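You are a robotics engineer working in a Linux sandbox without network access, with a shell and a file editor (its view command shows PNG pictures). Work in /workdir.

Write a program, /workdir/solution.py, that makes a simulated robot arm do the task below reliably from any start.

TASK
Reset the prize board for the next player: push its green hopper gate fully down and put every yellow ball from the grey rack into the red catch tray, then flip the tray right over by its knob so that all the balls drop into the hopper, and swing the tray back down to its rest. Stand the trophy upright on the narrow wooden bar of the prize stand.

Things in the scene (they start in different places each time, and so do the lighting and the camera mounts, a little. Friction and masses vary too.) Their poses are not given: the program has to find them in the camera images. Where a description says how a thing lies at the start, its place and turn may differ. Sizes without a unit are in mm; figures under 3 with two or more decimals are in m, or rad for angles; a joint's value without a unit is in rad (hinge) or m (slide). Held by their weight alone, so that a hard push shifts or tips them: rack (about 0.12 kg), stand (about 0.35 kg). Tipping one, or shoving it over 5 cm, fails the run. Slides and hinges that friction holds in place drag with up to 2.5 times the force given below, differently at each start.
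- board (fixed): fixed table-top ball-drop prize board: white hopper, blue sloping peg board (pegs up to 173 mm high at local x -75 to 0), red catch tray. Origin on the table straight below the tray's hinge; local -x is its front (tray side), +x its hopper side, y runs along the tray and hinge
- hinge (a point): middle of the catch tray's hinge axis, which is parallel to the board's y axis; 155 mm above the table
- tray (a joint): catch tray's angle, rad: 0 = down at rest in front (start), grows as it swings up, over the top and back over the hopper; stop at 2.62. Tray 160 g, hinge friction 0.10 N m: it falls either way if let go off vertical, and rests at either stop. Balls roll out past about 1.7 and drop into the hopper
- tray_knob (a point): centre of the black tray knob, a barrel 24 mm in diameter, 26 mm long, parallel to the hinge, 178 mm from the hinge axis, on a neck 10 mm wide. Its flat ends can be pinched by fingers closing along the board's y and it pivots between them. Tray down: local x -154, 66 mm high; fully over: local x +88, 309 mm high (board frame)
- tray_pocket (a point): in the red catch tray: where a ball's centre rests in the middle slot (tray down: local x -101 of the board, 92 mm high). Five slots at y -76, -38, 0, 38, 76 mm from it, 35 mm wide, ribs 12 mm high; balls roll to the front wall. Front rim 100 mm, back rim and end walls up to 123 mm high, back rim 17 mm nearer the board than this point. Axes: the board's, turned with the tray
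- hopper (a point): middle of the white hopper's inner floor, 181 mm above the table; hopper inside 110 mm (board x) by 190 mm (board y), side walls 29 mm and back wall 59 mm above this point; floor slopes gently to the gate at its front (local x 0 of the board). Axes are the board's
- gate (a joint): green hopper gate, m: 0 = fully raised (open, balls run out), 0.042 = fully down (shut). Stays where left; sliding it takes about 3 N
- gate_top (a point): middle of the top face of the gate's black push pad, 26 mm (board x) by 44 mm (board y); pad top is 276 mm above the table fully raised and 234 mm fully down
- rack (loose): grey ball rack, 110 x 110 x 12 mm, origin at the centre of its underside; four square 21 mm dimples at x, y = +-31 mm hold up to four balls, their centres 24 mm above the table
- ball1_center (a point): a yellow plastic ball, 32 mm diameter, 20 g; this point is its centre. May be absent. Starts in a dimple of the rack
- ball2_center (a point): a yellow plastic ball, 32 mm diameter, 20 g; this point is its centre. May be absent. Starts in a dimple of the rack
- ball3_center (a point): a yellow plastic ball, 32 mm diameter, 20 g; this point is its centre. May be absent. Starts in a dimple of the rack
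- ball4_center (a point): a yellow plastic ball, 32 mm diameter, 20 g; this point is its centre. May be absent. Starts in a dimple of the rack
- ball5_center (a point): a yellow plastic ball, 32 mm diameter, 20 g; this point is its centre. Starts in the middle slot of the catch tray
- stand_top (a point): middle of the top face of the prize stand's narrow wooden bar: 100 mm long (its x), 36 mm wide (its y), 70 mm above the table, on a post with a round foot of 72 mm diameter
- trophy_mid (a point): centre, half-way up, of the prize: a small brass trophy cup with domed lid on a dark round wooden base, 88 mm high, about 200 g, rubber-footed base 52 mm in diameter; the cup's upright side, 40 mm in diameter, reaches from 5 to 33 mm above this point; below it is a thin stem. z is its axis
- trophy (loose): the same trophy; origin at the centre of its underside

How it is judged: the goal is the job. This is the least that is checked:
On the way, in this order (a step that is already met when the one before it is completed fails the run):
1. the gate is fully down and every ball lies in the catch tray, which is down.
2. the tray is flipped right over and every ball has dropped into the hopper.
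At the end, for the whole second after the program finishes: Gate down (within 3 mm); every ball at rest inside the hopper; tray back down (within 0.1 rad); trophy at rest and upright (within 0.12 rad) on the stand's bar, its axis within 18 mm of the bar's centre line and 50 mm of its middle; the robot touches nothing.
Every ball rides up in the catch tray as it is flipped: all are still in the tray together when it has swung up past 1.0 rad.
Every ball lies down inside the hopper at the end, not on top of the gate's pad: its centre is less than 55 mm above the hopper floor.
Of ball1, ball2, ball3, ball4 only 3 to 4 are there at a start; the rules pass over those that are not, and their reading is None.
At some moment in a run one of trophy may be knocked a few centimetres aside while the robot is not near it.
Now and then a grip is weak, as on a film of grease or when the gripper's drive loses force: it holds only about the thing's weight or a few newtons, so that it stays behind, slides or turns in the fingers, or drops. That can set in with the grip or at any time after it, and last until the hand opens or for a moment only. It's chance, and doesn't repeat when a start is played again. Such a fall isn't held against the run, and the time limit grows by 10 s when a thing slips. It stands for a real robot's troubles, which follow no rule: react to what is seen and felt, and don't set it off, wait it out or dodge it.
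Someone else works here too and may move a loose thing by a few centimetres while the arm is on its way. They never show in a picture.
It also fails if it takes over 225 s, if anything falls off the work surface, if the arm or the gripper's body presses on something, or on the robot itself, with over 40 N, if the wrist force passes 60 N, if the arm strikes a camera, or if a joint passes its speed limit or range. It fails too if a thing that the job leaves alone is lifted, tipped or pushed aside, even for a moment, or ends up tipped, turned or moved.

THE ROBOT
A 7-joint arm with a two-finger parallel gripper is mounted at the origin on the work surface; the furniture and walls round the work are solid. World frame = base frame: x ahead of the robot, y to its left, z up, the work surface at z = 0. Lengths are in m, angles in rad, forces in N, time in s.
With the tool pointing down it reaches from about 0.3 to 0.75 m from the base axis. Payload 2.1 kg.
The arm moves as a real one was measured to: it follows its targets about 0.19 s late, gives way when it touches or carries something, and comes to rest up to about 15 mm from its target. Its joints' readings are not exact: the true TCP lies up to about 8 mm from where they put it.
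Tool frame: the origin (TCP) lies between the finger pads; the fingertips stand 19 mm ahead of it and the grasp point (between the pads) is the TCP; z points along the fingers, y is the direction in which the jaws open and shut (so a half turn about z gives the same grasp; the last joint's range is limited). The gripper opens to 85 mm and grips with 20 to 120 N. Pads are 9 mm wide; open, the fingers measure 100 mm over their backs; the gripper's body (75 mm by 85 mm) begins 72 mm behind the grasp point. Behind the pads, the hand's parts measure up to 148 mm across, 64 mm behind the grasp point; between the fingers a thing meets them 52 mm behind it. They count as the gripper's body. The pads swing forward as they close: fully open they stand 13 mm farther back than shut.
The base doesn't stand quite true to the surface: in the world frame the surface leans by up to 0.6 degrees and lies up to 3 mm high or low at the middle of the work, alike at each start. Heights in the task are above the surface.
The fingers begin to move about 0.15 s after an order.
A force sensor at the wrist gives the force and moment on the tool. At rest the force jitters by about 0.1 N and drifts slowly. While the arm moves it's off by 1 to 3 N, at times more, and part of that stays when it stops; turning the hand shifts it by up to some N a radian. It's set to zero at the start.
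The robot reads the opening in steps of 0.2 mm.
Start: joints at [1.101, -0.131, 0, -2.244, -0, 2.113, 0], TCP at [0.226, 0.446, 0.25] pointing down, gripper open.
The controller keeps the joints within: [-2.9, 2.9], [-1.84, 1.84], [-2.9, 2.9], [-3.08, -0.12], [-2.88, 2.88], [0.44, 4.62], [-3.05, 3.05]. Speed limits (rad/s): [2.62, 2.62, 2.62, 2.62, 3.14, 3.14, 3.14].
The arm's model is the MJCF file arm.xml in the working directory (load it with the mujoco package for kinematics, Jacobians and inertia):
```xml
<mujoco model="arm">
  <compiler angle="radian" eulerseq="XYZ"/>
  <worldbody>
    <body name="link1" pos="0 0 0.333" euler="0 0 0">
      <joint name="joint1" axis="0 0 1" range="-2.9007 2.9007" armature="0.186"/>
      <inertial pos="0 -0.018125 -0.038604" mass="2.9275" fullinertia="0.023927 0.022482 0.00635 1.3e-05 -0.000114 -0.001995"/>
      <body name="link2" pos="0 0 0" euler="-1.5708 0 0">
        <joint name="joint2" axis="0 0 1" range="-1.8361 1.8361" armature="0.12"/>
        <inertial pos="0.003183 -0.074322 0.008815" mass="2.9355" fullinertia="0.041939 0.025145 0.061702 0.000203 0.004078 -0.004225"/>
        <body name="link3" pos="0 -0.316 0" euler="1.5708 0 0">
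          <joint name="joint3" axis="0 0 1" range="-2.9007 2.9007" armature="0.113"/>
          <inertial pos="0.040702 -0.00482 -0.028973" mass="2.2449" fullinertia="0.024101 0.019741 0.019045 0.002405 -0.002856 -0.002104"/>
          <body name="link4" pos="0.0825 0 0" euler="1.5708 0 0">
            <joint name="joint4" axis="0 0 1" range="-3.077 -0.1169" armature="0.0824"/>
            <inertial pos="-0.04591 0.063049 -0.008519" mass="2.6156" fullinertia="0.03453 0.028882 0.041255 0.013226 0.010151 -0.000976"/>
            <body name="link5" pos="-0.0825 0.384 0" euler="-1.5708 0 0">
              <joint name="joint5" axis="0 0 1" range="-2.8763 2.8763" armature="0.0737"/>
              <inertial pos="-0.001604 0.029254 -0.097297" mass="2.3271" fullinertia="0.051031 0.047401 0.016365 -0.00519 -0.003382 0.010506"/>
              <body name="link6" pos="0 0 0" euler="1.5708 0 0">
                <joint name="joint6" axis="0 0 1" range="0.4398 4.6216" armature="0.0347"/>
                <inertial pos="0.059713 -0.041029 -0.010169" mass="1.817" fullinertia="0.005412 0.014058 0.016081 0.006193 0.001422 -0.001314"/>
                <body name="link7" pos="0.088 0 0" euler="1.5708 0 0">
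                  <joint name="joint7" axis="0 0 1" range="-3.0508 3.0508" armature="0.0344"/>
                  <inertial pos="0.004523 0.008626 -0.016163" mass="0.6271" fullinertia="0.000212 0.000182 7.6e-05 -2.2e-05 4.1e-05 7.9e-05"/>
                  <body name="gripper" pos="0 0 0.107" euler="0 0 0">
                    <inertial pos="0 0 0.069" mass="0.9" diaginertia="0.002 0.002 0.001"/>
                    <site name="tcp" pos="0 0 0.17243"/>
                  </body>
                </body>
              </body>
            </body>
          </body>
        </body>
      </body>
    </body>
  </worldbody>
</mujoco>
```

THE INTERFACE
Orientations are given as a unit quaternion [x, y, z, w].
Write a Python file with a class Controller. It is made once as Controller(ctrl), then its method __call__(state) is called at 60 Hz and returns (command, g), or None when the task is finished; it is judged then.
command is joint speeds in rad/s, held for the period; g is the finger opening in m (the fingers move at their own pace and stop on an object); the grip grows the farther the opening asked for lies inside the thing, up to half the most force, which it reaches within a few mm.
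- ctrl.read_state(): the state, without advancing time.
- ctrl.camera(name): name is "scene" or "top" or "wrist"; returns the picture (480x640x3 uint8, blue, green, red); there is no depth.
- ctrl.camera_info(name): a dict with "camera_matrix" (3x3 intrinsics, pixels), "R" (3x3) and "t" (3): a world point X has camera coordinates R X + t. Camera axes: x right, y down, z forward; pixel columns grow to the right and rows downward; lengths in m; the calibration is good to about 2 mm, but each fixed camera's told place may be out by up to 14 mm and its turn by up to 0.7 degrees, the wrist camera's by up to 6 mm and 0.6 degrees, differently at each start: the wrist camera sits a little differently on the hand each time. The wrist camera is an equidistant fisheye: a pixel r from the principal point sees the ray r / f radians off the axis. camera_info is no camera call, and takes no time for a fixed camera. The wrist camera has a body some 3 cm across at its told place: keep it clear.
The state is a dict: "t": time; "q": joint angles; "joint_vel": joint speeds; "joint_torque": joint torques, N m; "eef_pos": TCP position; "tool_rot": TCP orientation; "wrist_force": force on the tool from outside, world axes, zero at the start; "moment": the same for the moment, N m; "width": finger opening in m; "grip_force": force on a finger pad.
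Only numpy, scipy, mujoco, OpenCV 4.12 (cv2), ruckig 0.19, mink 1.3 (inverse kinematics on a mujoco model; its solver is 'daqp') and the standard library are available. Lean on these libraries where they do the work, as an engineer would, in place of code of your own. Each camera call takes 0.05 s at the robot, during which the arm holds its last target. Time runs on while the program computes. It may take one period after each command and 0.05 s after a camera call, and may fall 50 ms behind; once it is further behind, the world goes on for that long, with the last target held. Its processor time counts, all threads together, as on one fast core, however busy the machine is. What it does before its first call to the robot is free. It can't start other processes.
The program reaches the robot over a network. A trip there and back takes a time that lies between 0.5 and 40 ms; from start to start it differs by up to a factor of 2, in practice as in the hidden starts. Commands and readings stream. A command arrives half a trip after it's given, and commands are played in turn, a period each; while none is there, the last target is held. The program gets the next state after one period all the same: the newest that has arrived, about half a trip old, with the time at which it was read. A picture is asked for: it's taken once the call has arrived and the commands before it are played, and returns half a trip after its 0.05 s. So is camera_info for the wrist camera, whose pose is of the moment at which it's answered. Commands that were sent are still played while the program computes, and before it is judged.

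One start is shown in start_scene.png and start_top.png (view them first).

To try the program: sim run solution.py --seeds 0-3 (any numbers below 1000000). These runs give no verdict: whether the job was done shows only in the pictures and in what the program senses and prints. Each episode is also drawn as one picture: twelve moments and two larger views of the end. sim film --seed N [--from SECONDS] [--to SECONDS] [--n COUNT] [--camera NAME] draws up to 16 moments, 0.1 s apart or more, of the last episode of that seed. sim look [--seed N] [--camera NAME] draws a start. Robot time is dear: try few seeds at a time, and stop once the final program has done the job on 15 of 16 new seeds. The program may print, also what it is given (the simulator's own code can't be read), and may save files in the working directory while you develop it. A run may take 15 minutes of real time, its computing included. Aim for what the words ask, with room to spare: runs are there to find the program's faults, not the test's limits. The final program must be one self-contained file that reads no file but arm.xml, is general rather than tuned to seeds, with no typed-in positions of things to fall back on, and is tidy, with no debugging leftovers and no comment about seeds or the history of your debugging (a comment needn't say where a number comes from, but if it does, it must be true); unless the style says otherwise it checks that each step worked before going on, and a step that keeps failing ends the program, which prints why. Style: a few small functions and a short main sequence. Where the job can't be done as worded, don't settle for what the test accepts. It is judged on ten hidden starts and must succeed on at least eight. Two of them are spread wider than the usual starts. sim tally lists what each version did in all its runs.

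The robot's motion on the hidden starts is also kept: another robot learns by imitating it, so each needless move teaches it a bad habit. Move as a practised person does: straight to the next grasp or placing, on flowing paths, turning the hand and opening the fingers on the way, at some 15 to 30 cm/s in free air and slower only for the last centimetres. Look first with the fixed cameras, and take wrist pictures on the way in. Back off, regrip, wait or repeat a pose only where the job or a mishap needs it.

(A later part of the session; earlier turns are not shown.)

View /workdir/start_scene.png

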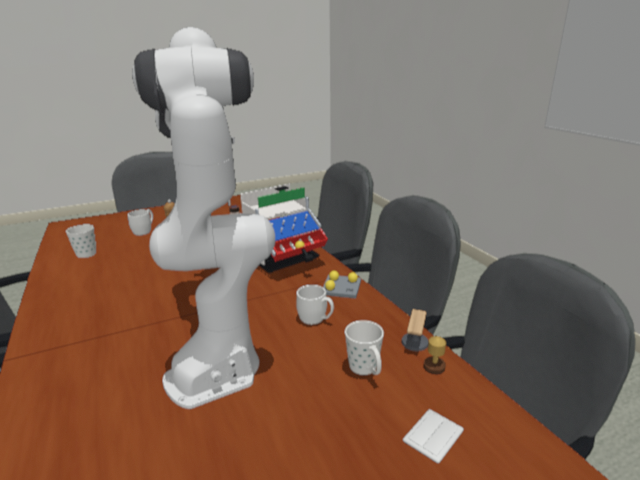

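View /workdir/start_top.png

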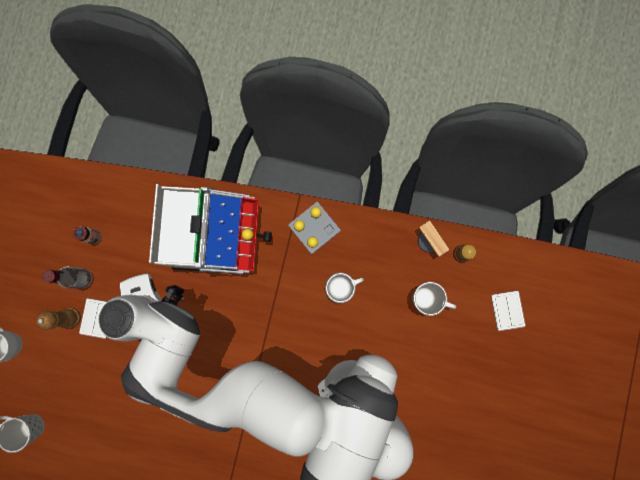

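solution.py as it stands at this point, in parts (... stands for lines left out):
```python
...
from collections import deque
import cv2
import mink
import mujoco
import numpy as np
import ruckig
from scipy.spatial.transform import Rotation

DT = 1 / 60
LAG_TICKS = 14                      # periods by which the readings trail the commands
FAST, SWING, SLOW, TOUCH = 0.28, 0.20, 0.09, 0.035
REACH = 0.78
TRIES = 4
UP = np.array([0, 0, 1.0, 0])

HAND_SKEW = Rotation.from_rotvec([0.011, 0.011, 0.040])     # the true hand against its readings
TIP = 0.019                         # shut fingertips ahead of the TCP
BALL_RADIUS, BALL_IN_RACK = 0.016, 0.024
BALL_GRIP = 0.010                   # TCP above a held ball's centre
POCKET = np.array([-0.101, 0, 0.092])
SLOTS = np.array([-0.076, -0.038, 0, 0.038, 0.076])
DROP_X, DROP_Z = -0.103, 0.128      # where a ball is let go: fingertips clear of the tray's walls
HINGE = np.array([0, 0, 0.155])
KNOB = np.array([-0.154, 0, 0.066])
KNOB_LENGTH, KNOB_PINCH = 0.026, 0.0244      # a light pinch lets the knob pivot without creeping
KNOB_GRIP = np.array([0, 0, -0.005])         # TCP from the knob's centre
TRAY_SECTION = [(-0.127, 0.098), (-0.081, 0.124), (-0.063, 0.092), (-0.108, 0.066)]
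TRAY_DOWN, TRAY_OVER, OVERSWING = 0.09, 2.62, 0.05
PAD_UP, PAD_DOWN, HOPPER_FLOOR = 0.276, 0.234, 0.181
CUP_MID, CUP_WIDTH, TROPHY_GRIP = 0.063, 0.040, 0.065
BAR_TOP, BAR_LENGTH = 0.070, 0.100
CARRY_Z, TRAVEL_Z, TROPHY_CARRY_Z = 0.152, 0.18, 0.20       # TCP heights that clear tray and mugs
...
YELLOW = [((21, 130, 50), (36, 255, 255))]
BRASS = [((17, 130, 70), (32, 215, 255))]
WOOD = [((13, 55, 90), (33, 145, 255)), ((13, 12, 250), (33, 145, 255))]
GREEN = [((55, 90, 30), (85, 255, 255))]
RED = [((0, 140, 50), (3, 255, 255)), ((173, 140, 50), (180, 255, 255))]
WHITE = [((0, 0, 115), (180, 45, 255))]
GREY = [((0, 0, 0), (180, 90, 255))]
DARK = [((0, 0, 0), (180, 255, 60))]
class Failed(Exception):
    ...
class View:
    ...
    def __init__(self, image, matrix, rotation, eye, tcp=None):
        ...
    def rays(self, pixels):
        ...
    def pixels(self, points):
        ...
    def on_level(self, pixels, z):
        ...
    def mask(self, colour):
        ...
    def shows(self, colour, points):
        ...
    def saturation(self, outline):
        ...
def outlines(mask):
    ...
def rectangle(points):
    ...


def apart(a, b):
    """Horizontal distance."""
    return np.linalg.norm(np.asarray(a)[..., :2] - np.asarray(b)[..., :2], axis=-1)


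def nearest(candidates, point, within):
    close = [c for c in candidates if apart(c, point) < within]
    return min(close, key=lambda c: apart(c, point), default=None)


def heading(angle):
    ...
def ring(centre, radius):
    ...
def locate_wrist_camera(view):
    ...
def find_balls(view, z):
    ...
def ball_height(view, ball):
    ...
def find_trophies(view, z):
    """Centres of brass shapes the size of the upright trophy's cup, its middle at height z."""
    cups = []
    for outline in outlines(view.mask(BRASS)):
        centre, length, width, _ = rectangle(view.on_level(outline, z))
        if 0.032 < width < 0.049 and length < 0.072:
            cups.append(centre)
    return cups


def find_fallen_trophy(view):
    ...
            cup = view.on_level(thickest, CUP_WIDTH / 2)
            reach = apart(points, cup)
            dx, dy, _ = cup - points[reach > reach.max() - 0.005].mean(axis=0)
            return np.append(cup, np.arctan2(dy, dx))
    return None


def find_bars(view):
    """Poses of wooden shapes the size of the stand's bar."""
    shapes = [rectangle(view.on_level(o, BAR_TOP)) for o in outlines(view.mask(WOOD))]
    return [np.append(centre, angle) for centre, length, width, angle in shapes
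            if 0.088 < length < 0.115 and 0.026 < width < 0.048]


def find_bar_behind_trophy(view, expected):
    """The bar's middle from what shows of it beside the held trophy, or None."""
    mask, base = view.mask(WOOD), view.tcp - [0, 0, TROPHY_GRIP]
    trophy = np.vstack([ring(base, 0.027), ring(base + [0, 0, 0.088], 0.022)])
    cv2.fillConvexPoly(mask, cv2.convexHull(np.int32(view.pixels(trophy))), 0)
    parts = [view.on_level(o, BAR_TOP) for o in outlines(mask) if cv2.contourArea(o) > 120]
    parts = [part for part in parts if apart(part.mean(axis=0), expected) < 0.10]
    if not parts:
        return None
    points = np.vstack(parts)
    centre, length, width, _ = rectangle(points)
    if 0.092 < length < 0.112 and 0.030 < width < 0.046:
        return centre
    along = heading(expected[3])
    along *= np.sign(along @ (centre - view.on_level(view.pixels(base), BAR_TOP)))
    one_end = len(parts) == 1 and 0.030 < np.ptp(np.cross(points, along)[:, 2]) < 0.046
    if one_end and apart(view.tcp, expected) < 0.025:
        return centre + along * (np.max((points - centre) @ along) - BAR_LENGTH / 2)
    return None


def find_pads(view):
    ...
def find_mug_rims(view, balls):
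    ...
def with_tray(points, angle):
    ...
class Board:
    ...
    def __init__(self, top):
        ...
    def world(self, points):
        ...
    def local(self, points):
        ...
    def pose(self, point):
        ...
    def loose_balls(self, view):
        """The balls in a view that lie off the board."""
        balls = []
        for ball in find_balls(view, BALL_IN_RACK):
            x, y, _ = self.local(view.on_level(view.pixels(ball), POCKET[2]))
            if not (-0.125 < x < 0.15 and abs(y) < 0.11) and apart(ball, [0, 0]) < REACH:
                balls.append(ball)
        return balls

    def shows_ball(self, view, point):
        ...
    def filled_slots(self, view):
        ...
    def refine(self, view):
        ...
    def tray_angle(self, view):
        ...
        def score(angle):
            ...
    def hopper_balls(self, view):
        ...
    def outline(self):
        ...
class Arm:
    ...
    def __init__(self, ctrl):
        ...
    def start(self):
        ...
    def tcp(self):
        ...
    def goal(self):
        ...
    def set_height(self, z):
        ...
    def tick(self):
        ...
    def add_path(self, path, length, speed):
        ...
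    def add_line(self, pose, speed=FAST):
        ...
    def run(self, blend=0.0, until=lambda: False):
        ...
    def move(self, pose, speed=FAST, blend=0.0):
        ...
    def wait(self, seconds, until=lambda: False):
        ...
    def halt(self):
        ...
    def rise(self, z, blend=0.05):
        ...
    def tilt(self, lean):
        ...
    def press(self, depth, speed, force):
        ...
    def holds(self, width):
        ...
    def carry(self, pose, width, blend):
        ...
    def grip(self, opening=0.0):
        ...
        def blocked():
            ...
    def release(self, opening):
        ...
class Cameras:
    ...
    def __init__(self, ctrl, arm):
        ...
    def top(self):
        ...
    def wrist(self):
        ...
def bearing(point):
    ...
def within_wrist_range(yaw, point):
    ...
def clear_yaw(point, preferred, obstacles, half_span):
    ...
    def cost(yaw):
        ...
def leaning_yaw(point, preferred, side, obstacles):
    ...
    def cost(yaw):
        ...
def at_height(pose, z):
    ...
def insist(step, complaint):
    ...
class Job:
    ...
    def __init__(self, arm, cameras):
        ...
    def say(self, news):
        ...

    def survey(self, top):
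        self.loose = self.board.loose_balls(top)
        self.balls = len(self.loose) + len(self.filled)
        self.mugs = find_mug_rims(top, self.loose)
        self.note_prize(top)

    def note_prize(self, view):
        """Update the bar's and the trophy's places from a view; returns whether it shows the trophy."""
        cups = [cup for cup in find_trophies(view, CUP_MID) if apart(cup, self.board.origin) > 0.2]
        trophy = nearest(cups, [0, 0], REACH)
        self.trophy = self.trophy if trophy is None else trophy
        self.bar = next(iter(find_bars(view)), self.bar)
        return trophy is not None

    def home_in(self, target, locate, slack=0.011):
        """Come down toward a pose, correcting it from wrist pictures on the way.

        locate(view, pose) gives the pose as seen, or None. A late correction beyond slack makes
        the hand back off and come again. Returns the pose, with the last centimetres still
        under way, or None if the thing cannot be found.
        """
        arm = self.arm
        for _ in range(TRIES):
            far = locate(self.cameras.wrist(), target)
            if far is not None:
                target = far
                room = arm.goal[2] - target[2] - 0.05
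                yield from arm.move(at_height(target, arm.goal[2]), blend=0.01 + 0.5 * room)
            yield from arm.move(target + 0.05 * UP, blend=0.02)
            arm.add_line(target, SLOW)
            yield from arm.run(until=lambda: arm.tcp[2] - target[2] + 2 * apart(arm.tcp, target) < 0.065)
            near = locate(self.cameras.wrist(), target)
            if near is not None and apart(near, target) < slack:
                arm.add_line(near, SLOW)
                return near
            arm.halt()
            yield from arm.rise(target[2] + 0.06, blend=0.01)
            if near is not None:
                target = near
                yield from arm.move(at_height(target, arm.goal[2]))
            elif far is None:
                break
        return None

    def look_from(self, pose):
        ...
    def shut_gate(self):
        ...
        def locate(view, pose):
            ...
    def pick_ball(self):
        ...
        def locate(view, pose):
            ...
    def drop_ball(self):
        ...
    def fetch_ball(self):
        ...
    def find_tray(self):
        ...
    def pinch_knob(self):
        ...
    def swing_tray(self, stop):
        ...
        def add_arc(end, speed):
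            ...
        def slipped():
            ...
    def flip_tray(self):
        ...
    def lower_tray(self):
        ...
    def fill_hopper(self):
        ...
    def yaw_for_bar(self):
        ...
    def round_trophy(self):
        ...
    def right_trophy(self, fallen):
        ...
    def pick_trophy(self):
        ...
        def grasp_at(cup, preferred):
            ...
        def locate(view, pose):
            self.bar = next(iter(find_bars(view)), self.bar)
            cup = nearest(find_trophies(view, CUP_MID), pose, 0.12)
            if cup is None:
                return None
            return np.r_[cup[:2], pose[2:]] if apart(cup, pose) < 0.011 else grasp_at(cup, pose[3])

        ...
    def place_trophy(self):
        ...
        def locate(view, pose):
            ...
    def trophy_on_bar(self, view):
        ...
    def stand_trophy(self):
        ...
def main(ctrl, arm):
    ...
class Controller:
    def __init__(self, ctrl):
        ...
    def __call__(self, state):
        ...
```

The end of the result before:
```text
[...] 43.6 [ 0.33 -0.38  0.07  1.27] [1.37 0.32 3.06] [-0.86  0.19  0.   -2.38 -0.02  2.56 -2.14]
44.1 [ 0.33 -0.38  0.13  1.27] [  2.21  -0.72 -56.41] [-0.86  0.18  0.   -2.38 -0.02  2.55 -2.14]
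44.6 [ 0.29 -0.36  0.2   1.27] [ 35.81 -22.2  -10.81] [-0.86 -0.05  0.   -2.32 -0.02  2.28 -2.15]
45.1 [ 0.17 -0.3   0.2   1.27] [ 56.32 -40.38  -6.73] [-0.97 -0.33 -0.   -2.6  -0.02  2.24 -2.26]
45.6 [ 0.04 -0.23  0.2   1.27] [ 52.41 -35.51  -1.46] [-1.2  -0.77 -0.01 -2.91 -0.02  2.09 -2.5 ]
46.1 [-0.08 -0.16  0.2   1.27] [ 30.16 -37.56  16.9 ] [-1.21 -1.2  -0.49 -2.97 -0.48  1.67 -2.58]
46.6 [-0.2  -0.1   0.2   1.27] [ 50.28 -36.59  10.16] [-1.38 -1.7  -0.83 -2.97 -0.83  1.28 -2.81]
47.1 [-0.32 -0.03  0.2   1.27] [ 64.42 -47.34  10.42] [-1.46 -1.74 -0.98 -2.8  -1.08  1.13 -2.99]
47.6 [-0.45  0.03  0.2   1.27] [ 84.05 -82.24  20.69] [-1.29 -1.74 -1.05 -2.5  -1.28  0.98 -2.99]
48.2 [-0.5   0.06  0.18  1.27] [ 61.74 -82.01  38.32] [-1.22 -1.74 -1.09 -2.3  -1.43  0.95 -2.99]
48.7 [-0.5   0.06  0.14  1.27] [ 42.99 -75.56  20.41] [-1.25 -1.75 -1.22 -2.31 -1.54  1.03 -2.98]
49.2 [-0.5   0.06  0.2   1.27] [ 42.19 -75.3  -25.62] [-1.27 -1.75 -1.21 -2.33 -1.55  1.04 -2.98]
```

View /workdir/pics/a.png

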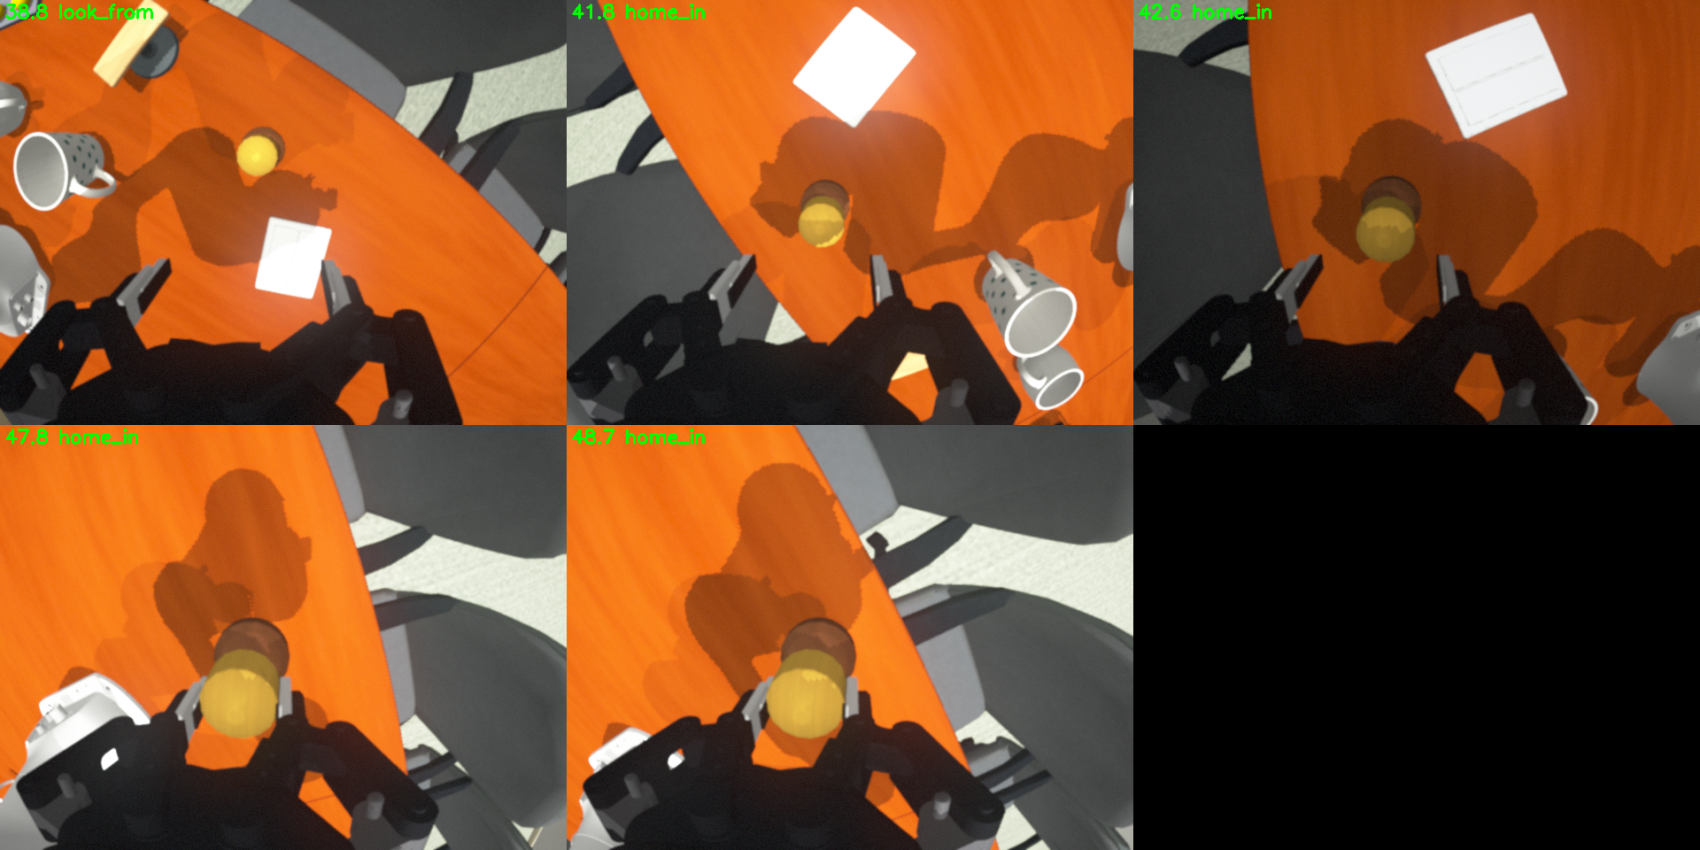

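```bash
cd /workdir; python - <<'E'
s=open('solution.py').read()
def rep(a,b):
    global s
    assert s.count(a)==1,a
    s=s.replace(a,b)
a=s.index('def find_bars(view):');b=s.index('def find_bar_behind')
s=s[:a]+'''def find_bars(view):
    """Poses of solid wooden rectangles the size of the stand's bar."""
    bars = []
    for outline in outlines(view.mask(WOOD)):
        points = view.on_level(outline, BAR_TOP)
        centre, length, width, angle = rectangle(points)
        solid = cv2.contourArea(np.float32(points[:, :2])) > 0.75 * length * width
        if 0.088 < length < 0.115 and 0.026 < width < 0.048 and solid and in_reach(centre):
            bars.append(np.append(centre, angle))
    return bars


'''+s[b:]
rep('''def nearest(''','''def in_reach(point):
    return 0.22 < apart(point, [0, 0]) < 0.78


def nearest(''')
rep('REACH = 0.78\n','')
rep('and apart(ball, [0, 0]) < REACH:','and in_reach(ball):')
rep('if 0.032 < width < 0.049 and length < 0.072:','if 0.031 < width < 0.049 and length < 0.072 and in_reach(centre):')
a=s.index('    def note_prize(');b=s.index('    def home_in(')
s=s[:a]+'''    def note_bar(self, view):
        bars = find_bars(view)
        bar = next(iter(bars), None) if self.bar is None else nearest(bars, self.bar, 0.08)
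        self.bar = self.bar if bar is None else bar

    def note_prize(self, view):
        """Update the bar's and the trophy's places from a view; returns whether it shows the trophy."""
        self.note_bar(view)
        cups = [cup for cup in find_trophies(view, CUP_MID) if apart(cup, self.board.origin) > 0.2]
        trophy = next(iter(cups), None) if self.trophy is None else nearest(cups, self.trophy, 0.35)
        self.trophy = self.trophy if trophy is None else trophy
        return trophy is not None

'''+s[b:]
rep('            self.bar = next(iter(find_bars(view)), self.bar)\n','            self.note_bar(view)\n')
open('solution.py','w').write(s)
E
python - <<'E'
from solution import *
import pickle,glob
nb=0;bad=0
for f in glob.glob('d/r*.pkl'):
    L,P=pickle.load(open(f,'rb'));V=[View(p['im'],*p['a'][:3],p['a'][3] if len(p['a'])>3 and p['a'][3] is not False else None) for p in P]
    B=find_bars(V[1]);T=find_trophies(V[1],.063)
    if len(B)!=1 or len(T)!=1:print(f,'first',len(B),len(T))
    for v in V[2:]:
        for b in find_bars(v):
            nb+=1;bad+=apart(b,B[0])>.06
print(nb,bad)
for f in glob.glob('d/g*'):
    d=pickle.load(open(f,'rb'));i=d['top_i'];v=View(d['top'],i['camera_matrix'],i['R'],-i['R'].T@i['t'])
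    print([round(cv2.contourArea(np.float32(p[:,:2]))/np.prod(rectangle(p)[1:3]),2) for p in (v.on_level(o,.07) for o in outlines(v.mask(WOOD))) if .085<rectangle(p)[1]<.12 and rectangle(p)[2]<.05],end='')
E
cat solution.py
```

```text
50 0
[np.float64(0.88)][np.float64(0.87)][np.float64(0.89)][np.float64(0.89)][np.float64(0.9)][np.float64(0.88)][np.float64(0.91)][np.float64(0.88)][np.float64(0.88)][np.float64(0.88)][np.float64(0.88)][np.float64(0.89)]"""Reset the prize board: shut the gate, load the tray, flip it, and stand the trophy on its bar.

Lengths are in m and heights are above the table. A pose is [x, y, z, yaw] of the TCP with the
fingers pointing down. Steps that take time are generators that yield one command per period.
"""
from collections import deque

import cv2
import mink
import mujoco
import numpy as np
import ruckig
from scipy.spatial.transform import Rotation

DT = 1 / 60
LAG_TICKS = 14                      # periods by which the readings trail the commands
FAST, SWING, SLOW, TOUCH = 0.28, 0.20, 0.09, 0.035
TRIES = 4
UP = np.array([0, 0, 1.0, 0])

HAND_SKEW = Rotation.from_rotvec([0.011, 0.011, 0.040])     # the true hand against its readings
TIP = 0.019                         # shut fingertips ahead of the TCP
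BALL_RADIUS, BALL_IN_RACK = 0.016, 0.024
BALL_GRIP = 0.010                   # TCP above a held ball's centre
POCKET = np.array([-0.101, 0, 0.092])
SLOTS = np.array([-0.076, -0.038, 0, 0.038, 0.076])
DROP_X, DROP_Z = -0.103, 0.128      # where a ball is let go: fingertips clear of the tray's walls
HINGE = np.array([0, 0, 0.155])
KNOB = np.array([-0.154, 0, 0.066])
KNOB_LENGTH, KNOB_PINCH = 0.026, 0.0244      # a light pinch lets the knob pivot without creeping
KNOB_GRIP = np.array([0, 0, -0.005])         # TCP from the knob's centre
TRAY_SECTION = [(-0.127, 0.098), (-0.081, 0.124), (-0.063, 0.092), (-0.108, 0.066)]
TRAY_DOWN, TRAY_OVER, OVERSWING = 0.09, 2.62, 0.05
PAD_UP, PAD_DOWN, HOPPER_FLOOR = 0.276, 0.234, 0.181
CUP_MID, CUP_WIDTH, TROPHY_GRIP = 0.063, 0.040, 0.065
BAR_TOP, BAR_LENGTH = 0.070, 0.100
CARRY_Z, TRAVEL_Z, TROPHY_CARRY_Z = 0.152, 0.18, 0.20       # TCP heights that clear tray and mugs

# HSV ranges
YELLOW = [((21, 130, 50), (36, 255, 255))]
BRASS = [((17, 130, 70), (32, 215, 255))]
WOOD = [((13, 55, 90), (33, 145, 255)), ((13, 12, 250), (33, 145, 255))]
GREEN = [((55, 90, 30), (85, 255, 255))]
RED = [((0, 140, 50), (3, 255, 255)), ((173, 140, 50), (180, 255, 255))]
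WHITE = [((0, 0, 115), (180, 45, 255))]
GREY = [((0, 0, 0), (180, 90, 255))]
DARK = [((0, 0, 0), (180, 255, 60))]


class Failed(Exception):
    """A step that cannot be completed."""


# ---------------------------------------------------------------- vision

class View:
    """A picture, the pose of the camera and, for the wrist camera, where the TCP was."""

    def __init__(self, image, matrix, rotation, eye, tcp=None):
        self.hsv = cv2.cvtColor(cv2.GaussianBlur(image, (3, 3), 0), cv2.COLOR_BGR2HSV)
        self.focal, self.centre = matrix[0, 0], matrix[:2, 2]
        self.rotation, self.eye, self.tcp = rotation, eye, tcp
        self.fisheye = tcp is not None

    def rays(self, pixels):
        xy = (np.asarray(pixels, float) - self.centre) / self.focal
        r = np.linalg.norm(xy, axis=-1, keepdims=True) + 1e-9
        angle = r if self.fisheye else np.arctan(r)
        return np.concatenate([xy / r * np.sin(angle), np.cos(angle)], -1) @ self.rotation

    def pixels(self, points):
        p = (np.asarray(points) - self.eye) @ self.rotation.T
        r = np.linalg.norm(p[..., :2], axis=-1, keepdims=True) + 1e-9
        angle = np.arctan2(r, p[..., 2:])
        return self.centre + self.focal * p[..., :2] / r * (angle if self.fisheye else np.tan(angle))

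    def on_level(self, pixels, z):
        rays = self.rays(pixels)
        return self.eye + rays * (z - self.eye[2]) / rays[..., 2:]

    def mask(self, colour):
        return np.bitwise_or.reduce([cv2.inRange(self.hsv, *limits) for limits in colour])

    def shows(self, colour, points):
        """For each world point, whether the picture has that colour there."""
        u, v = np.int32(self.pixels(points) + 0.5).T
        return self.mask(colour)[np.clip(v, 0, 479), np.clip(u, 0, 639)] > 0

    def saturation(self, outline):
        """Median saturation inside an outline."""
        x, y, w, h = cv2.boundingRect(outline)
        inside = cv2.fillPoly(np.zeros((h, w), np.uint8), [outline - [x, y]], 1)
        return np.median(self.hsv[y:y + h, x:x + w, 1][inside > 0])


def outlines(mask):
    """Pixel outlines of a mask's blobs, without specks and fringes."""
    mask = cv2.morphologyEx(mask, cv2.MORPH_OPEN, np.ones((3, 3), np.uint8))
    found = cv2.findContours(mask, cv2.RETR_EXTERNAL, cv2.CHAIN_APPROX_NONE)[0]
    return [c[:, 0] for c in found if len(c) >= 16]


def rectangle(points):
    """Centre, length, width and direction of the least rectangle round level points."""
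    centre, (a, b), angle = cv2.minAreaRect(np.float32(points[:, :2] * 1000))
    centre = np.append(np.array(centre) / 1000, points[0, 2])
    return centre, max(a, b) / 1000, min(a, b) / 1000, np.radians(angle if a >= b else angle + 90)


def apart(a, b):
    """Horizontal distance."""
    return np.linalg.norm(np.asarray(a)[..., :2] - np.asarray(b)[..., :2], axis=-1)


def in_reach(point):
    return 0.22 < apart(point, [0, 0]) < 0.78


def nearest(candidates, point, within):
    close = [c for c in candidates if apart(c, point) < within]
    return min(close, key=lambda c: apart(c, point), default=None)


def heading(angle):
    return np.array([np.cos(angle), np.sin(angle), 0])


def ring(centre, radius):
    angles = np.linspace(0, 2 * np.pi, 24, endpoint=False)
    return centre + radius * np.c_[np.cos(angles), np.sin(angles), 0 * angles]


def locate_wrist_camera(view):
    """The wrist camera's true place on the hand, from the open fingers' black pads.

    The view is in the tool frame. Each pad's outline is matched near where the told mount
    puts it; the camera lies where the rays through the two pad corners meet.
    """
    zoom, search = 4, 22
    light = np.log(view.hsv[..., 2].astype(np.float32) + 20)
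    band = cv2.getStructuringElement(cv2.MORPH_ELLIPSE, (4 * zoom + 1,) * 2)
    rows, values = [], []
    for side in (-1, 1):
        pad = np.array([[x, side * y, z] for x in (-0.0045, 0.0045) for y in (0.0427, 0.0437)
                        for z in (0.004, -0.034)])
        corners = view.pixels(pad)
        u, v = np.int32(corners[0]) - [24, 6]
        shape = np.zeros((32 * zoom, 40 * zoom), np.uint8)
        hull = cv2.convexHull(np.int32(((corners - [u, v] + 0.5) * zoom - 0.5) * 16))
        cv2.fillConvexPoly(shape, hull, 1, shift=4)
        outside, inside = cv2.dilate(shape, band) - shape, shape - cv2.erode(shape, band)
        template = np.float32(outside / outside.sum() - inside / inside.sum())
        window = light[v - search:v + 32 + search, u - search:u + 40 + search]
        window = cv2.resize(window, None, fx=zoom, fy=zoom, interpolation=cv2.INTER_CUBIC)
        best = cv2.minMaxLoc(cv2.matchTemplate(window, template, cv2.TM_CCORR))[3]
        ray = view.rays(corners[0] + np.array(best) / zoom - search)
        rows.append(np.eye(3) - np.outer(ray, ray))
        values.append(rows[-1] @ pad[0])
    eye = np.linalg.lstsq(np.vstack(rows), np.hstack(values), rcond=None)[0]
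    return eye if np.linalg.norm(eye - view.eye) < 0.012 else view.eye


def find_balls(view, z):
    """Centres of the yellow balls, taken to lie at height z."""
    balls = []
    for outline in outlines(view.mask(YELLOW)):
        pixel, radius = cv2.minEnclosingCircle(outline)
        centre = view.on_level(pixel, z)
        size = (radius + 0.5) / view.focal * np.linalg.norm(centre - view.eye) / BALL_RADIUS
        if 0.8 < size < 1.2 and view.saturation(outline) > (187 if view.fisheye else 170):
            balls.append(centre)
    return balls


def ball_height(view, ball):
    """The height of a ball's centre: in the rack if grey surrounds it, else on the table."""
    in_rack = view.shows(GREY + DARK, ring(ball, 1.35 * BALL_RADIUS)).mean() > 0.55
    return BALL_IN_RACK if in_rack else BALL_RADIUS + 0.002


def find_trophies(view, z):
    """Centres of brass shapes the size of the upright trophy's cup, its middle at height z."""
    cups = []
    for outline in outlines(view.mask(BRASS)):
        centre, length, width, _ = rectangle(view.on_level(outline, z))
        if 0.031 < width < 0.049 and length < 0.072 and in_reach(centre):
            cups.append(centre)
    return cups


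def find_fallen_trophy(view):
    """The cup's centre and the direction from base to lid of a trophy on its side, or None."""
    for outline in outlines(view.mask(BRASS)):
        points = view.on_level(outline, CUP_WIDTH / 2)
        _, length, width, _ = rectangle(points)
        stem_shows = cv2.contourArea(outline) < 0.93 * cv2.contourArea(cv2.convexHull(outline))
        if 0.034 < width < 0.048 and 0.055 < length < 0.090 and stem_shows:
            shape = cv2.fillPoly(np.zeros(view.hsv.shape[:2], np.uint8), [outline], 1)
            thickest = cv2.minMaxLoc(cv2.distanceTransform(shape, cv2.DIST_L2, 5))[3]
            cup = view.on_level(thickest, CUP_WIDTH / 2)
            reach = apart(points, cup)
            dx, dy, _ = cup - points[reach > reach.max() - 0.005].mean(axis=0)
            return np.append(cup, np.arctan2(dy, dx))
    return None


def find_bars(view):
    """Poses of solid wooden rectangles the size of the stand's bar."""
    bars = []
    for outline in outlines(view.mask(WOOD)):
        points = view.on_level(outline, BAR_TOP)
        centre, length, width, angle = rectangle(points)
        solid = cv2.contourArea(np.float32(points[:, :2])) > 0.75 * length * width
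        if 0.088 < length < 0.115 and 0.026 < width < 0.048 and solid and in_reach(centre):
            bars.append(np.append(centre, angle))
    return bars


def find_bar_behind_trophy(view, expected):
    """The bar's middle from what shows of it beside the held trophy, or None."""
    mask, base = view.mask(WOOD), view.tcp - [0, 0, TROPHY_GRIP]
    trophy = np.vstack([ring(base, 0.027), ring(base + [0, 0, 0.088], 0.022)])
    cv2.fillConvexPoly(mask, cv2.convexHull(np.int32(view.pixels(trophy))), 0)
    parts = [view.on_level(o, BAR_TOP) for o in outlines(mask) if cv2.contourArea(o) > 120]
    parts = [part for part in parts if apart(part.mean(axis=0), expected) < 0.10]
    if not parts:
        return None
    points = np.vstack(parts)
    centre, length, width, _ = rectangle(points)
    if 0.092 < length < 0.112 and 0.030 < width < 0.046:
        return centre
    along = heading(expected[3])
    along *= np.sign(along @ (centre - view.on_level(view.pixels(base), BAR_TOP)))
    one_end = len(parts) == 1 and 0.030 < np.ptp(np.cross(points, along)[:, 2]) < 0.046
    if one_end and apart(view.tcp, expected) < 0.025:
        return centre + along * (np.max((points - centre) @ along) - BAR_LENGTH / 2)
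    return None


def find_pads(view):
    """Centres of black shapes the size of the raised gate's push pad."""
    dark = view.mask([((0, 0, 0), (180, 255, 95))]) & ~view.mask(GREEN)
    dark = cv2.morphologyEx(dark, cv2.MORPH_OPEN, np.ones((9, 9), np.uint8))
    found = cv2.findContours(dark, cv2.RETR_LIST, cv2.CHAIN_APPROX_NONE)[0]
    shapes = [rectangle(view.on_level(c[:, 0], PAD_UP)) for c in found]
    return [centre for centre, length, width, _ in shapes
            if 0.034 < length < 0.054 and 0.019 < width < 0.036]


def find_mug_rims(view, balls):
    """Points round the white mugs, which the open hand has to keep clear of."""
    rims = [np.zeros((0, 3))]
    for outline in outlines(view.mask(WHITE)):
        points = view.on_level(outline, 0.09)
        _, length, width, _ = rectangle(points)
        holds_balls = any(apart(points, ball).min() < 0.04 for ball in balls)
        if 0.06 < width < 0.10 and length < 0.15 and not holds_balls:
            rims.append(points)
    return np.vstack(rims)


def with_tray(points, angle):
    """Board-frame points of the tray, swung up about the hinge."""
    return HINGE + Rotation.from_rotvec(np.multiply.outer(angle, [0, 1, 0])).apply(points - HINGE)


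class Board:
    """The board's frame, from the gate's direction and the ball in the tray's middle slot."""

    def __init__(self, top):
        green = cv2.findNonZero(top.mask(GREEN))
        if green is None:
            raise Failed("the gate is not in the top picture")
        gate = top.on_level(green[:, 0], PAD_UP - 0.015)
        gate = gate[apart(gate, np.median(gate, axis=0)) < 0.15]
        pocket = nearest(find_balls(top, POCKET[2]), gate.mean(axis=0), 0.15)
        if pocket is None:
            raise Failed("no ball is seen in the tray's middle slot")
        dx, dy, *middle = cv2.fitLine(np.float32(gate[:, :2]), cv2.DIST_L2, 0, 0.01, 0.01).ravel()
        back = np.array([dy, -dx]) * np.sign(np.dot([dy, -dx], middle - pocket[:2]))
        self.yaw = float(np.arctan2(back[1], back[0]))
        self.turn = Rotation.from_euler("z", self.yaw)
        self.origin = self.first_origin = pocket - self.turn.apply(POCKET)

    def world(self, points):
        return self.origin + self.turn.apply(points)

    def local(self, points):
        return self.turn.inv().apply(points - self.origin)

    def pose(self, point):
        """The hand at a board-frame point, its jaws closing along the hinge."""
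        return np.append(self.world(point), self.yaw)

    def loose_balls(self, view):
        """The balls in a view that lie off the board."""
        balls = []
        for ball in find_balls(view, BALL_IN_RACK):
            x, y, _ = self.local(view.on_level(view.pixels(ball), POCKET[2]))
            if not (-0.125 < x < 0.15 and abs(y) < 0.11) and in_reach(ball):
                balls.append(ball)
        return balls

    def shows_ball(self, view, point):
        return view.shows(YELLOW, ring(self.world(point), 0.008)).mean() > 0.6

    def filled_slots(self, view):
        return {i for i, y in enumerate(SLOTS) if self.shows_ball(view, POCKET + [0, y, 0])}

    def refine(self, view):
        """Shift the frame so that the balls seen in the lowered tray sit in their slots."""
        offsets = [self.local(ball) - POCKET - [0, y, 0]
                   for ball in find_balls(view, POCKET[2]) for y in SLOTS]
        offsets = [offset for offset in offsets if np.linalg.norm(offset) < 0.014]
        if offsets:
            self.origin = self.world(np.median(offsets, axis=0))

    def tray_angle(self, view):
        """The angle at which the tray's outline best covers the red in a wrist view."""
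        red, hidden = view.mask(RED), view.mask(DARK + YELLOW)
        red, other = red[::2, ::2], ~(red | hidden)[::2, ::2]
        box = np.array([[x, y, z] for x, z in TRAY_SECTION for y in (-0.097, 0, 0.097)])

        def score(angle):
            hull = cv2.convexHull(np.int32(view.pixels(self.world(with_tray(box, angle))) * 8))
            shape = cv2.fillConvexPoly(np.zeros_like(red), hull, 255, shift=4)
            return cv2.countNonZero(shape & red) - 0.5 * cv2.countNonZero(shape & other)

        rough = max(np.linspace(0, TRAY_OVER, 27), key=score)
< truncated lines 331-637 >
...ot None and apart(near, target) < slack:
                arm.add_line(near, SLOW)
                return near
            arm.halt()
            yield from arm.rise(target[2] + 0.06, blend=0.01)
            if near is not None:
                target = near
                yield from arm.move(at_height(target, arm.goal[2]))
            elif far is None:
                break
        return None

    def look_from(self, pose):
        """After a mishap: let go, and take a wrist picture from that pose."""
        arm = self.arm
        yield from arm.release(max(arm.opening, 0.05))
        yield from arm.rise(pose[2], blend=0.06)
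        arm.opening = 0.085
        yield from arm.move(at_height(pose, arm.goal[2]), blend=0.04)
        yield from arm.move(pose)
        yield from arm.wait(0.3)
        return self.cameras.wrist()

    # the gate

    def shut_gate(self):
        arm, board = self.arm, self.board

        def locate(view, pose):
            ball = nearest(find_balls(view, POCKET[2]), board.world(POCKET), 0.07)
            if ball is None:
                return None
            board.origin = ball - board.turn.apply(POCKET)
            expected = board.world([0, 0, PAD_UP])
            pad = nearest(find_pads(view), expected, 0.02)
            return np.append(expected if pad is None else pad, board.yaw) + TIP * UP

        arm.opening, arm.trimming = 0.0, True
        touch = board.pose([0, 0, PAD_UP + TIP])
        yield from arm.rise(touch[2] + 0.075, blend=0.07)
        yield from arm.move(touch + 0.075 * UP, blend=0.03)
        if (yield from self.home_in(touch, locate)) is None:
            return False
        yield from arm.run(blend=0.012)
        stopped = yield from arm.press(PAD_UP - PAD_DOWN + 0.05, 0.06, 11)
        if not stopped or abs(arm.tcp[2] - TIP - PAD_DOWN) > 0.012:
            return False
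        self.say("gate shut")
        arm.set_height(PAD_DOWN + TIP)
        self.cameras.top_error = board.first_origin - board.origin
        self.first_look.eye -= self.cameras.top_error
        self.survey(self.first_look)
        yield from arm.rise(PAD_DOWN + TIP + 0.02, blend=0.015)
        yield from arm.move(board.pose([-0.09, 0, 0.245]), blend=0.05)
        return True

    # the balls

    def pick_ball(self):
        arm, board = self.arm, self.board

        def locate(view, pose):
            balls = board.loose_balls(view)
            ball = nearest(balls, pose, 0.15)
            if ball is None:
                return None
            if len(balls) > len(self.loose):
                self.loose = [other for other in balls if other is not ball]
            ball = view.on_level(view.pixels(ball), ball_height(view, ball))
            return np.append(ball, pose[3]) + BALL_GRIP * UP

        self.loose.sort(key=lambda ball: apart(ball, arm.goal))
        ball = self.loose.pop(0)
        obstacles = [self.mugs, board.outline()] + ([] if self.trophy is None else [ring(self.trophy, 0.02)])
        grasp = np.append(ball, clear_yaw(ball, board.yaw, np.vstack(obstacles), 0.074)) + BALL_GRIP * UP
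        arm.opening, arm.trimming = 0.052, True
        yield from arm.rise(CARRY_Z - 0.02, blend=0.03)
        yield from arm.move(at_height(grasp, CARRY_Z), blend=0.04)
        grasp = yield from self.home_in(grasp, locate)
        if grasp is None:
            return False
        yield from arm.grip()
        if (yield from arm.carry(at_height(grasp, CARRY_Z), 2 * BALL_RADIUS, blend=0.05)):
            return True
        self.say("the ball stayed behind")
        self.loose.append(grasp[:3] - [0, 0, BALL_GRIP])
        return False

    def drop_ball(self):
        arm, board = self.arm, self.board
        slot = min(set(range(len(SLOTS))) - self.filled, key=lambda i: abs(SLOTS[i]))
        drop = board.pose([DROP_X, SLOTS[slot], DROP_Z + BALL_GRIP])
        if not (yield from arm.carry(at_height(drop, CARRY_Z), 2 * BALL_RADIUS, blend=0.03)):
            self.say("the ball was dropped")
            return
        yield from arm.move(drop, SLOW)
        yield from arm.wait(0.6, lambda: apart(arm.tcp, drop) < 0.006)
        yield from arm.release(0.044)
        for _ in range(2):
            yield from arm.wait(0.15)
            view = self.cameras.wrist()
            self.filled |= board.filled_slots(view)
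            if slot in self.filled:
                board.refine(view)
                break

    def fetch_ball(self):
        board, before = self.board, len(self.filled)
        if not self.loose:
            view = yield from self.look_from(board.pose([-0.12, 0, 0.30]))
            self.filled |= board.filled_slots(view)
            self.loose = board.loose_balls(view) or board.loose_balls(self.cameras.top())
        if len(self.filled) == before and self.loose and (yield from self.pick_ball()):
            yield from self.drop_ball()
            if len(self.filled) == before:
                self.loose = []
        return len(self.filled) > before

    # the tray

    def find_tray(self):
        """After a slip: look for the tray from high up, then again from just above its knob."""
        board = self.board
        far = yield from self.look_from(board.pose([0, 0, 0.39]))
        knob = with_tray(KNOB, board.tray_angle(far))
        near = yield from self.look_from(board.pose(knob * [0.8, 1, 1] + [0, 0, 0.08]))
        self.tray = board.tray_angle(near)
        self.filled, self.loose = board.filled_slots(far) | board.filled_slots(near), []
        self.say(f"the tray stands at {self.tray:.2f} rad")

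    def pinch_knob(self):
        arm = self.arm
        arm.opening, arm.trimming = 0.048, True
        grasp = self.board.pose(with_tray(KNOB, self.tray) + KNOB_GRIP)
        yield from arm.move(at_height(grasp, arm.goal[2]), blend=0.025)
        yield from arm.move(grasp + 0.03 * UP, blend=0.02)
        arm.add_line(grasp, SLOW)
        yield from arm.grip(KNOB_PINCH)

    def swing_tray(self, stop):
        """Carry the knob round the hinge and ease the tray against that stop."""
        arm, board = self.arm, self.board

        def add_arc(end, speed):
            start, self.tray = self.tray, end
            arm.add_path(lambda u: np.c_[board.world(with_tray(KNOB, start + u * (end - start))), 0 * u],
                         np.linalg.norm(KNOB - HINGE) * abs(end - start), speed)

        def slipped():
            if arm.state["grip_force"] < 5:
                arm.opening = 0.0
            return not arm.holds(KNOB_LENGTH)

        if not arm.holds(KNOB_LENGTH):
            yield from self.pinch_knob()
        arm.trimming = False
        overswing = OVERSWING if stop > 0 else -OVERSWING
        if abs(stop - self.tray) > 2 * OVERSWING:
            add_arc(stop - overswing, SWING)
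            yield from arm.run(blend=0.004, until=slipped)
        add_arc(stop + overswing, TOUCH)
        if (yield from arm.run(until=slipped)) or (yield from arm.wait(0.2, slipped)):
            arm.halt()
            self.say("the knob slipped")
            return False
        return True

    def flip_tray(self):
        board = self.board
        while self.tray < TRAY_DOWN and len(self.filled) + self.in_hopper < self.balls:
            yield from insist(self.fetch_ball, "a ball cannot be brought into the tray")
            self.say(f"{len(self.filled)} balls in the tray")
        if (yield from self.swing_tray(TRAY_OVER)):
            yield from self.arm.wait(0.25)
            view = self.cameras.wrist()
            if board.shows_ball(view, [0, 0, PAD_DOWN + BALL_RADIUS]):
                raise Failed("a ball has come to rest on the gate's pad")
            if board.tray_angle(view) > TRAY_OVER - 0.12:
                self.in_hopper, self.filled = board.hopper_balls(view), set()
                self.say("tray flipped over")
                return True
        yield from self.find_tray()
        return False

    def lower_tray(self):
        if (yield from self.swing_tray(0.0)):
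            yield from self.arm.release(0.048)
            yield from self.arm.rise(TRAVEL_Z, blend=0.04)
            self.tray = self.board.tray_angle(self.cameras.wrist())
        else:
            yield from self.find_tray()
        return self.tray < TRAY_DOWN

    def fill_hopper(self):
        board = self.board
        yield from insist(self.flip_tray, "the tray cannot be flipped over")
        yield from insist(self.lower_tray, "the tray will not come back to its rest")
        top = self.cameras.top()
        self.note_prize(top)
        self.in_hopper = max(self.in_hopper, board.hopper_balls(top))
        if self.in_hopper < self.balls:
            self.in_hopper = board.hopper_balls((yield from self.look_from(board.pose([0.06, 0, 0.33]))))
            yield from self.arm.move(board.pose([-0.12, 0, 0.30]), blend=0.04)
        self.say(f"tray down, {self.in_hopper} of {self.balls} balls in the hopper")
        return self.in_hopper >= self.balls

    # the trophy

    def yaw_for_bar(self):
        """A yaw that puts the jaws along the bar, so that its ends show beside the held trophy."""
        yaws = self.bar[3] + np.pi * np.arange(-2.5, 3)
        yaws = [y for y in yaws if within_wrist_range(y, self.bar) and within_wrist_range(y, self.trophy)]
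        return min(yaws, key=lambda yaw: abs(yaw - self.arm.goal[3]))

    def round_trophy(self):
        """Points round the things that may stand near the trophy."""
        bar = [ring(self.bar[:3] + x * heading(self.bar[3]), 0.018) for x in (-0.035, 0, 0.035)]
        return np.vstack([self.mugs, self.board.outline(), *bar])

    def right_trophy(self, fallen):
        """Take the fallen trophy by its cup, tip the hand over, and set it down on its base."""
        arm = self.arm
        half_turns = round((bearing(fallen) - fallen[3]) / np.pi)
        yaw, side = fallen[3] + np.pi * half_turns, (-1) ** (half_turns % 2)
        grasp = np.r_[fallen[:2], CUP_WIDTH / 2 + 0.003, yaw]
        toward_base = max(0.0, -np.cos(fallen[3] - bearing(fallen)))      # little room to lean that way
        lean_to_grasp, lean_to_stand = 0.55 - 0.35 * toward_base, 0.98 + 0.17 * toward_base
        arm.opening = 0.066
        yield from arm.move(at_height(grasp, TRAVEL_Z), SWING, blend=0.08)
        yield from arm.tilt(side * lean_to_grasp)
        yield from arm.move(grasp + 0.05 * UP, blend=0.02)
        arm.add_line(grasp, SLOW)
        yield from arm.grip()
        yield from arm.rise(TRAVEL_Z, blend=0.04)
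        if arm.holds(CUP_WIDTH):
            self.trophy = fallen[:3] - 0.025 * heading(fallen[3])
            yaw = leaning_yaw(self.trophy, yaw, -side, self.round_trophy())
            arm.add_line(np.r_[self.trophy[:2], TRAVEL_Z, yaw], SWING)
            yield from arm.tilt(0.0)
            yield from arm.run(blend=0.05)
            yield from arm.tilt(-side * lean_to_stand)
            yield from arm.move(at_height(arm.goal, CUP_MID + 0.025), SWING, blend=0.005)
            yield from arm.press(0.05, TOUCH, 3)
            yield from arm.release(0.066)
            yield from arm.rise(TRAVEL_Z, blend=0.04)
        yield from arm.tilt(0.0)

    def pick_trophy(self):
        arm = self.arm

        def grasp_at(cup, preferred):
            return np.r_[cup[:2], TROPHY_GRIP, clear_yaw(cup, preferred, self.round_trophy(), 0.056)]

        def locate(view, pose):
            self.note_bar(view)
            cup = nearest(find_trophies(view, CUP_MID), pose, 0.12)
            if cup is None:
                return None
            return np.r_[cup[:2], pose[2:]] if apart(cup, pose) < 0.011 else grasp_at(cup, pose[3])

        arm.opening = 0.066
        grasp = grasp_at(self.trophy, self.yaw_for_bar())
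        yield from arm.move(at_height(grasp, TRAVEL_Z), blend=0.04)
        if (yield from self.home_in(grasp, locate)) is None:
            return False
        yield from arm.grip()
        return (yield from arm.carry(at_height(arm.goal, TROPHY_CARRY_Z), CUP_WIDTH, blend=0.04))

    def place_trophy(self):
        arm = self.arm

        def locate(view, pose):
            middle = find_bar_behind_trophy(view, self.bar) if arm.holds(CUP_WIDTH) else None
            if middle is None:
                return None
            self.bar = np.append(middle, self.bar[3])
            return np.r_[middle[:2], pose[2:]]

        place = np.r_[self.bar[:2], BAR_TOP + TROPHY_GRIP + 0.010, self.yaw_for_bar()]
        if not (yield from arm.carry(at_height(place, TROPHY_CARRY_Z), CUP_WIDTH, blend=0.02)):
            return False
        place = yield from self.home_in(place, locate, slack=0.022)
        if not arm.holds(CUP_WIDTH):
            arm.halt()
            return False
        if place is None:
            raise Failed("the stand's bar cannot be seen under the trophy")
        yield from arm.run(blend=0.012)
        if not (yield from arm.press(0.04, TOUCH, 3)):
            raise Failed("the trophy does not meet the bar")
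        arm.add_line(at_height(place, arm.tcp[2]), TOUCH)
        yield from arm.release(0.066)
        yield from arm.rise(place[2] + 0.06, blend=0)
        return True

    def trophy_on_bar(self, view):
        return nearest(find_trophies(view, BAR_TOP + CUP_MID), self.bar, 0.014) is not None

    def stand_trophy(self):
        if self.trophy is None or self.bar is None:
            raise Failed("the trophy or the stand is not in the top picture")
        if (yield from self.pick_trophy()) and (yield from self.place_trophy()):
            if self.trophy_on_bar(self.cameras.wrist()):
                return True
        self.say("the trophy was missed or has slipped")
        for _ in range(TRIES):
            x, y, _ = self.arm.tcp + 0.04 * heading(self.arm.goal[3])
            view = yield from self.look_from(np.array([x, y, 0.24, self.arm.goal[3]]))
            if self.trophy_on_bar(view):
                return True
            fallen = find_fallen_trophy(view)
            if fallen is None:
                if not self.note_prize(view) and not self.note_prize(self.cameras.top()):
                    raise Failed("the trophy is not to be seen on the table")
                return False
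            self.say("the trophy lies on its side")
            yield from self.right_trophy(fallen)
        raise Failed("the trophy cannot be set upright")


def main(ctrl, arm):
    arm.start()
    try:
        job = Job(arm, Cameras(ctrl, arm))
        yield from insist(job.shut_gate, "the gate will not go down")
        yield from insist(job.fill_hopper, "not every ball is in the hopper")
        yield from insist(job.stand_trophy, "the trophy cannot be stood on the bar")
        job.say("trophy on the bar, done")
    except Failed as reason:
        print(f"stopped at {arm.state['t']:.1f} s: {reason}")


class Controller:
    def __init__(self, ctrl):
        self.arm = Arm(ctrl)
        self.commands = main(ctrl, self.arm)

    def __call__(self, state):
        self.arm.state = state
        return next(self.commands, None)
```

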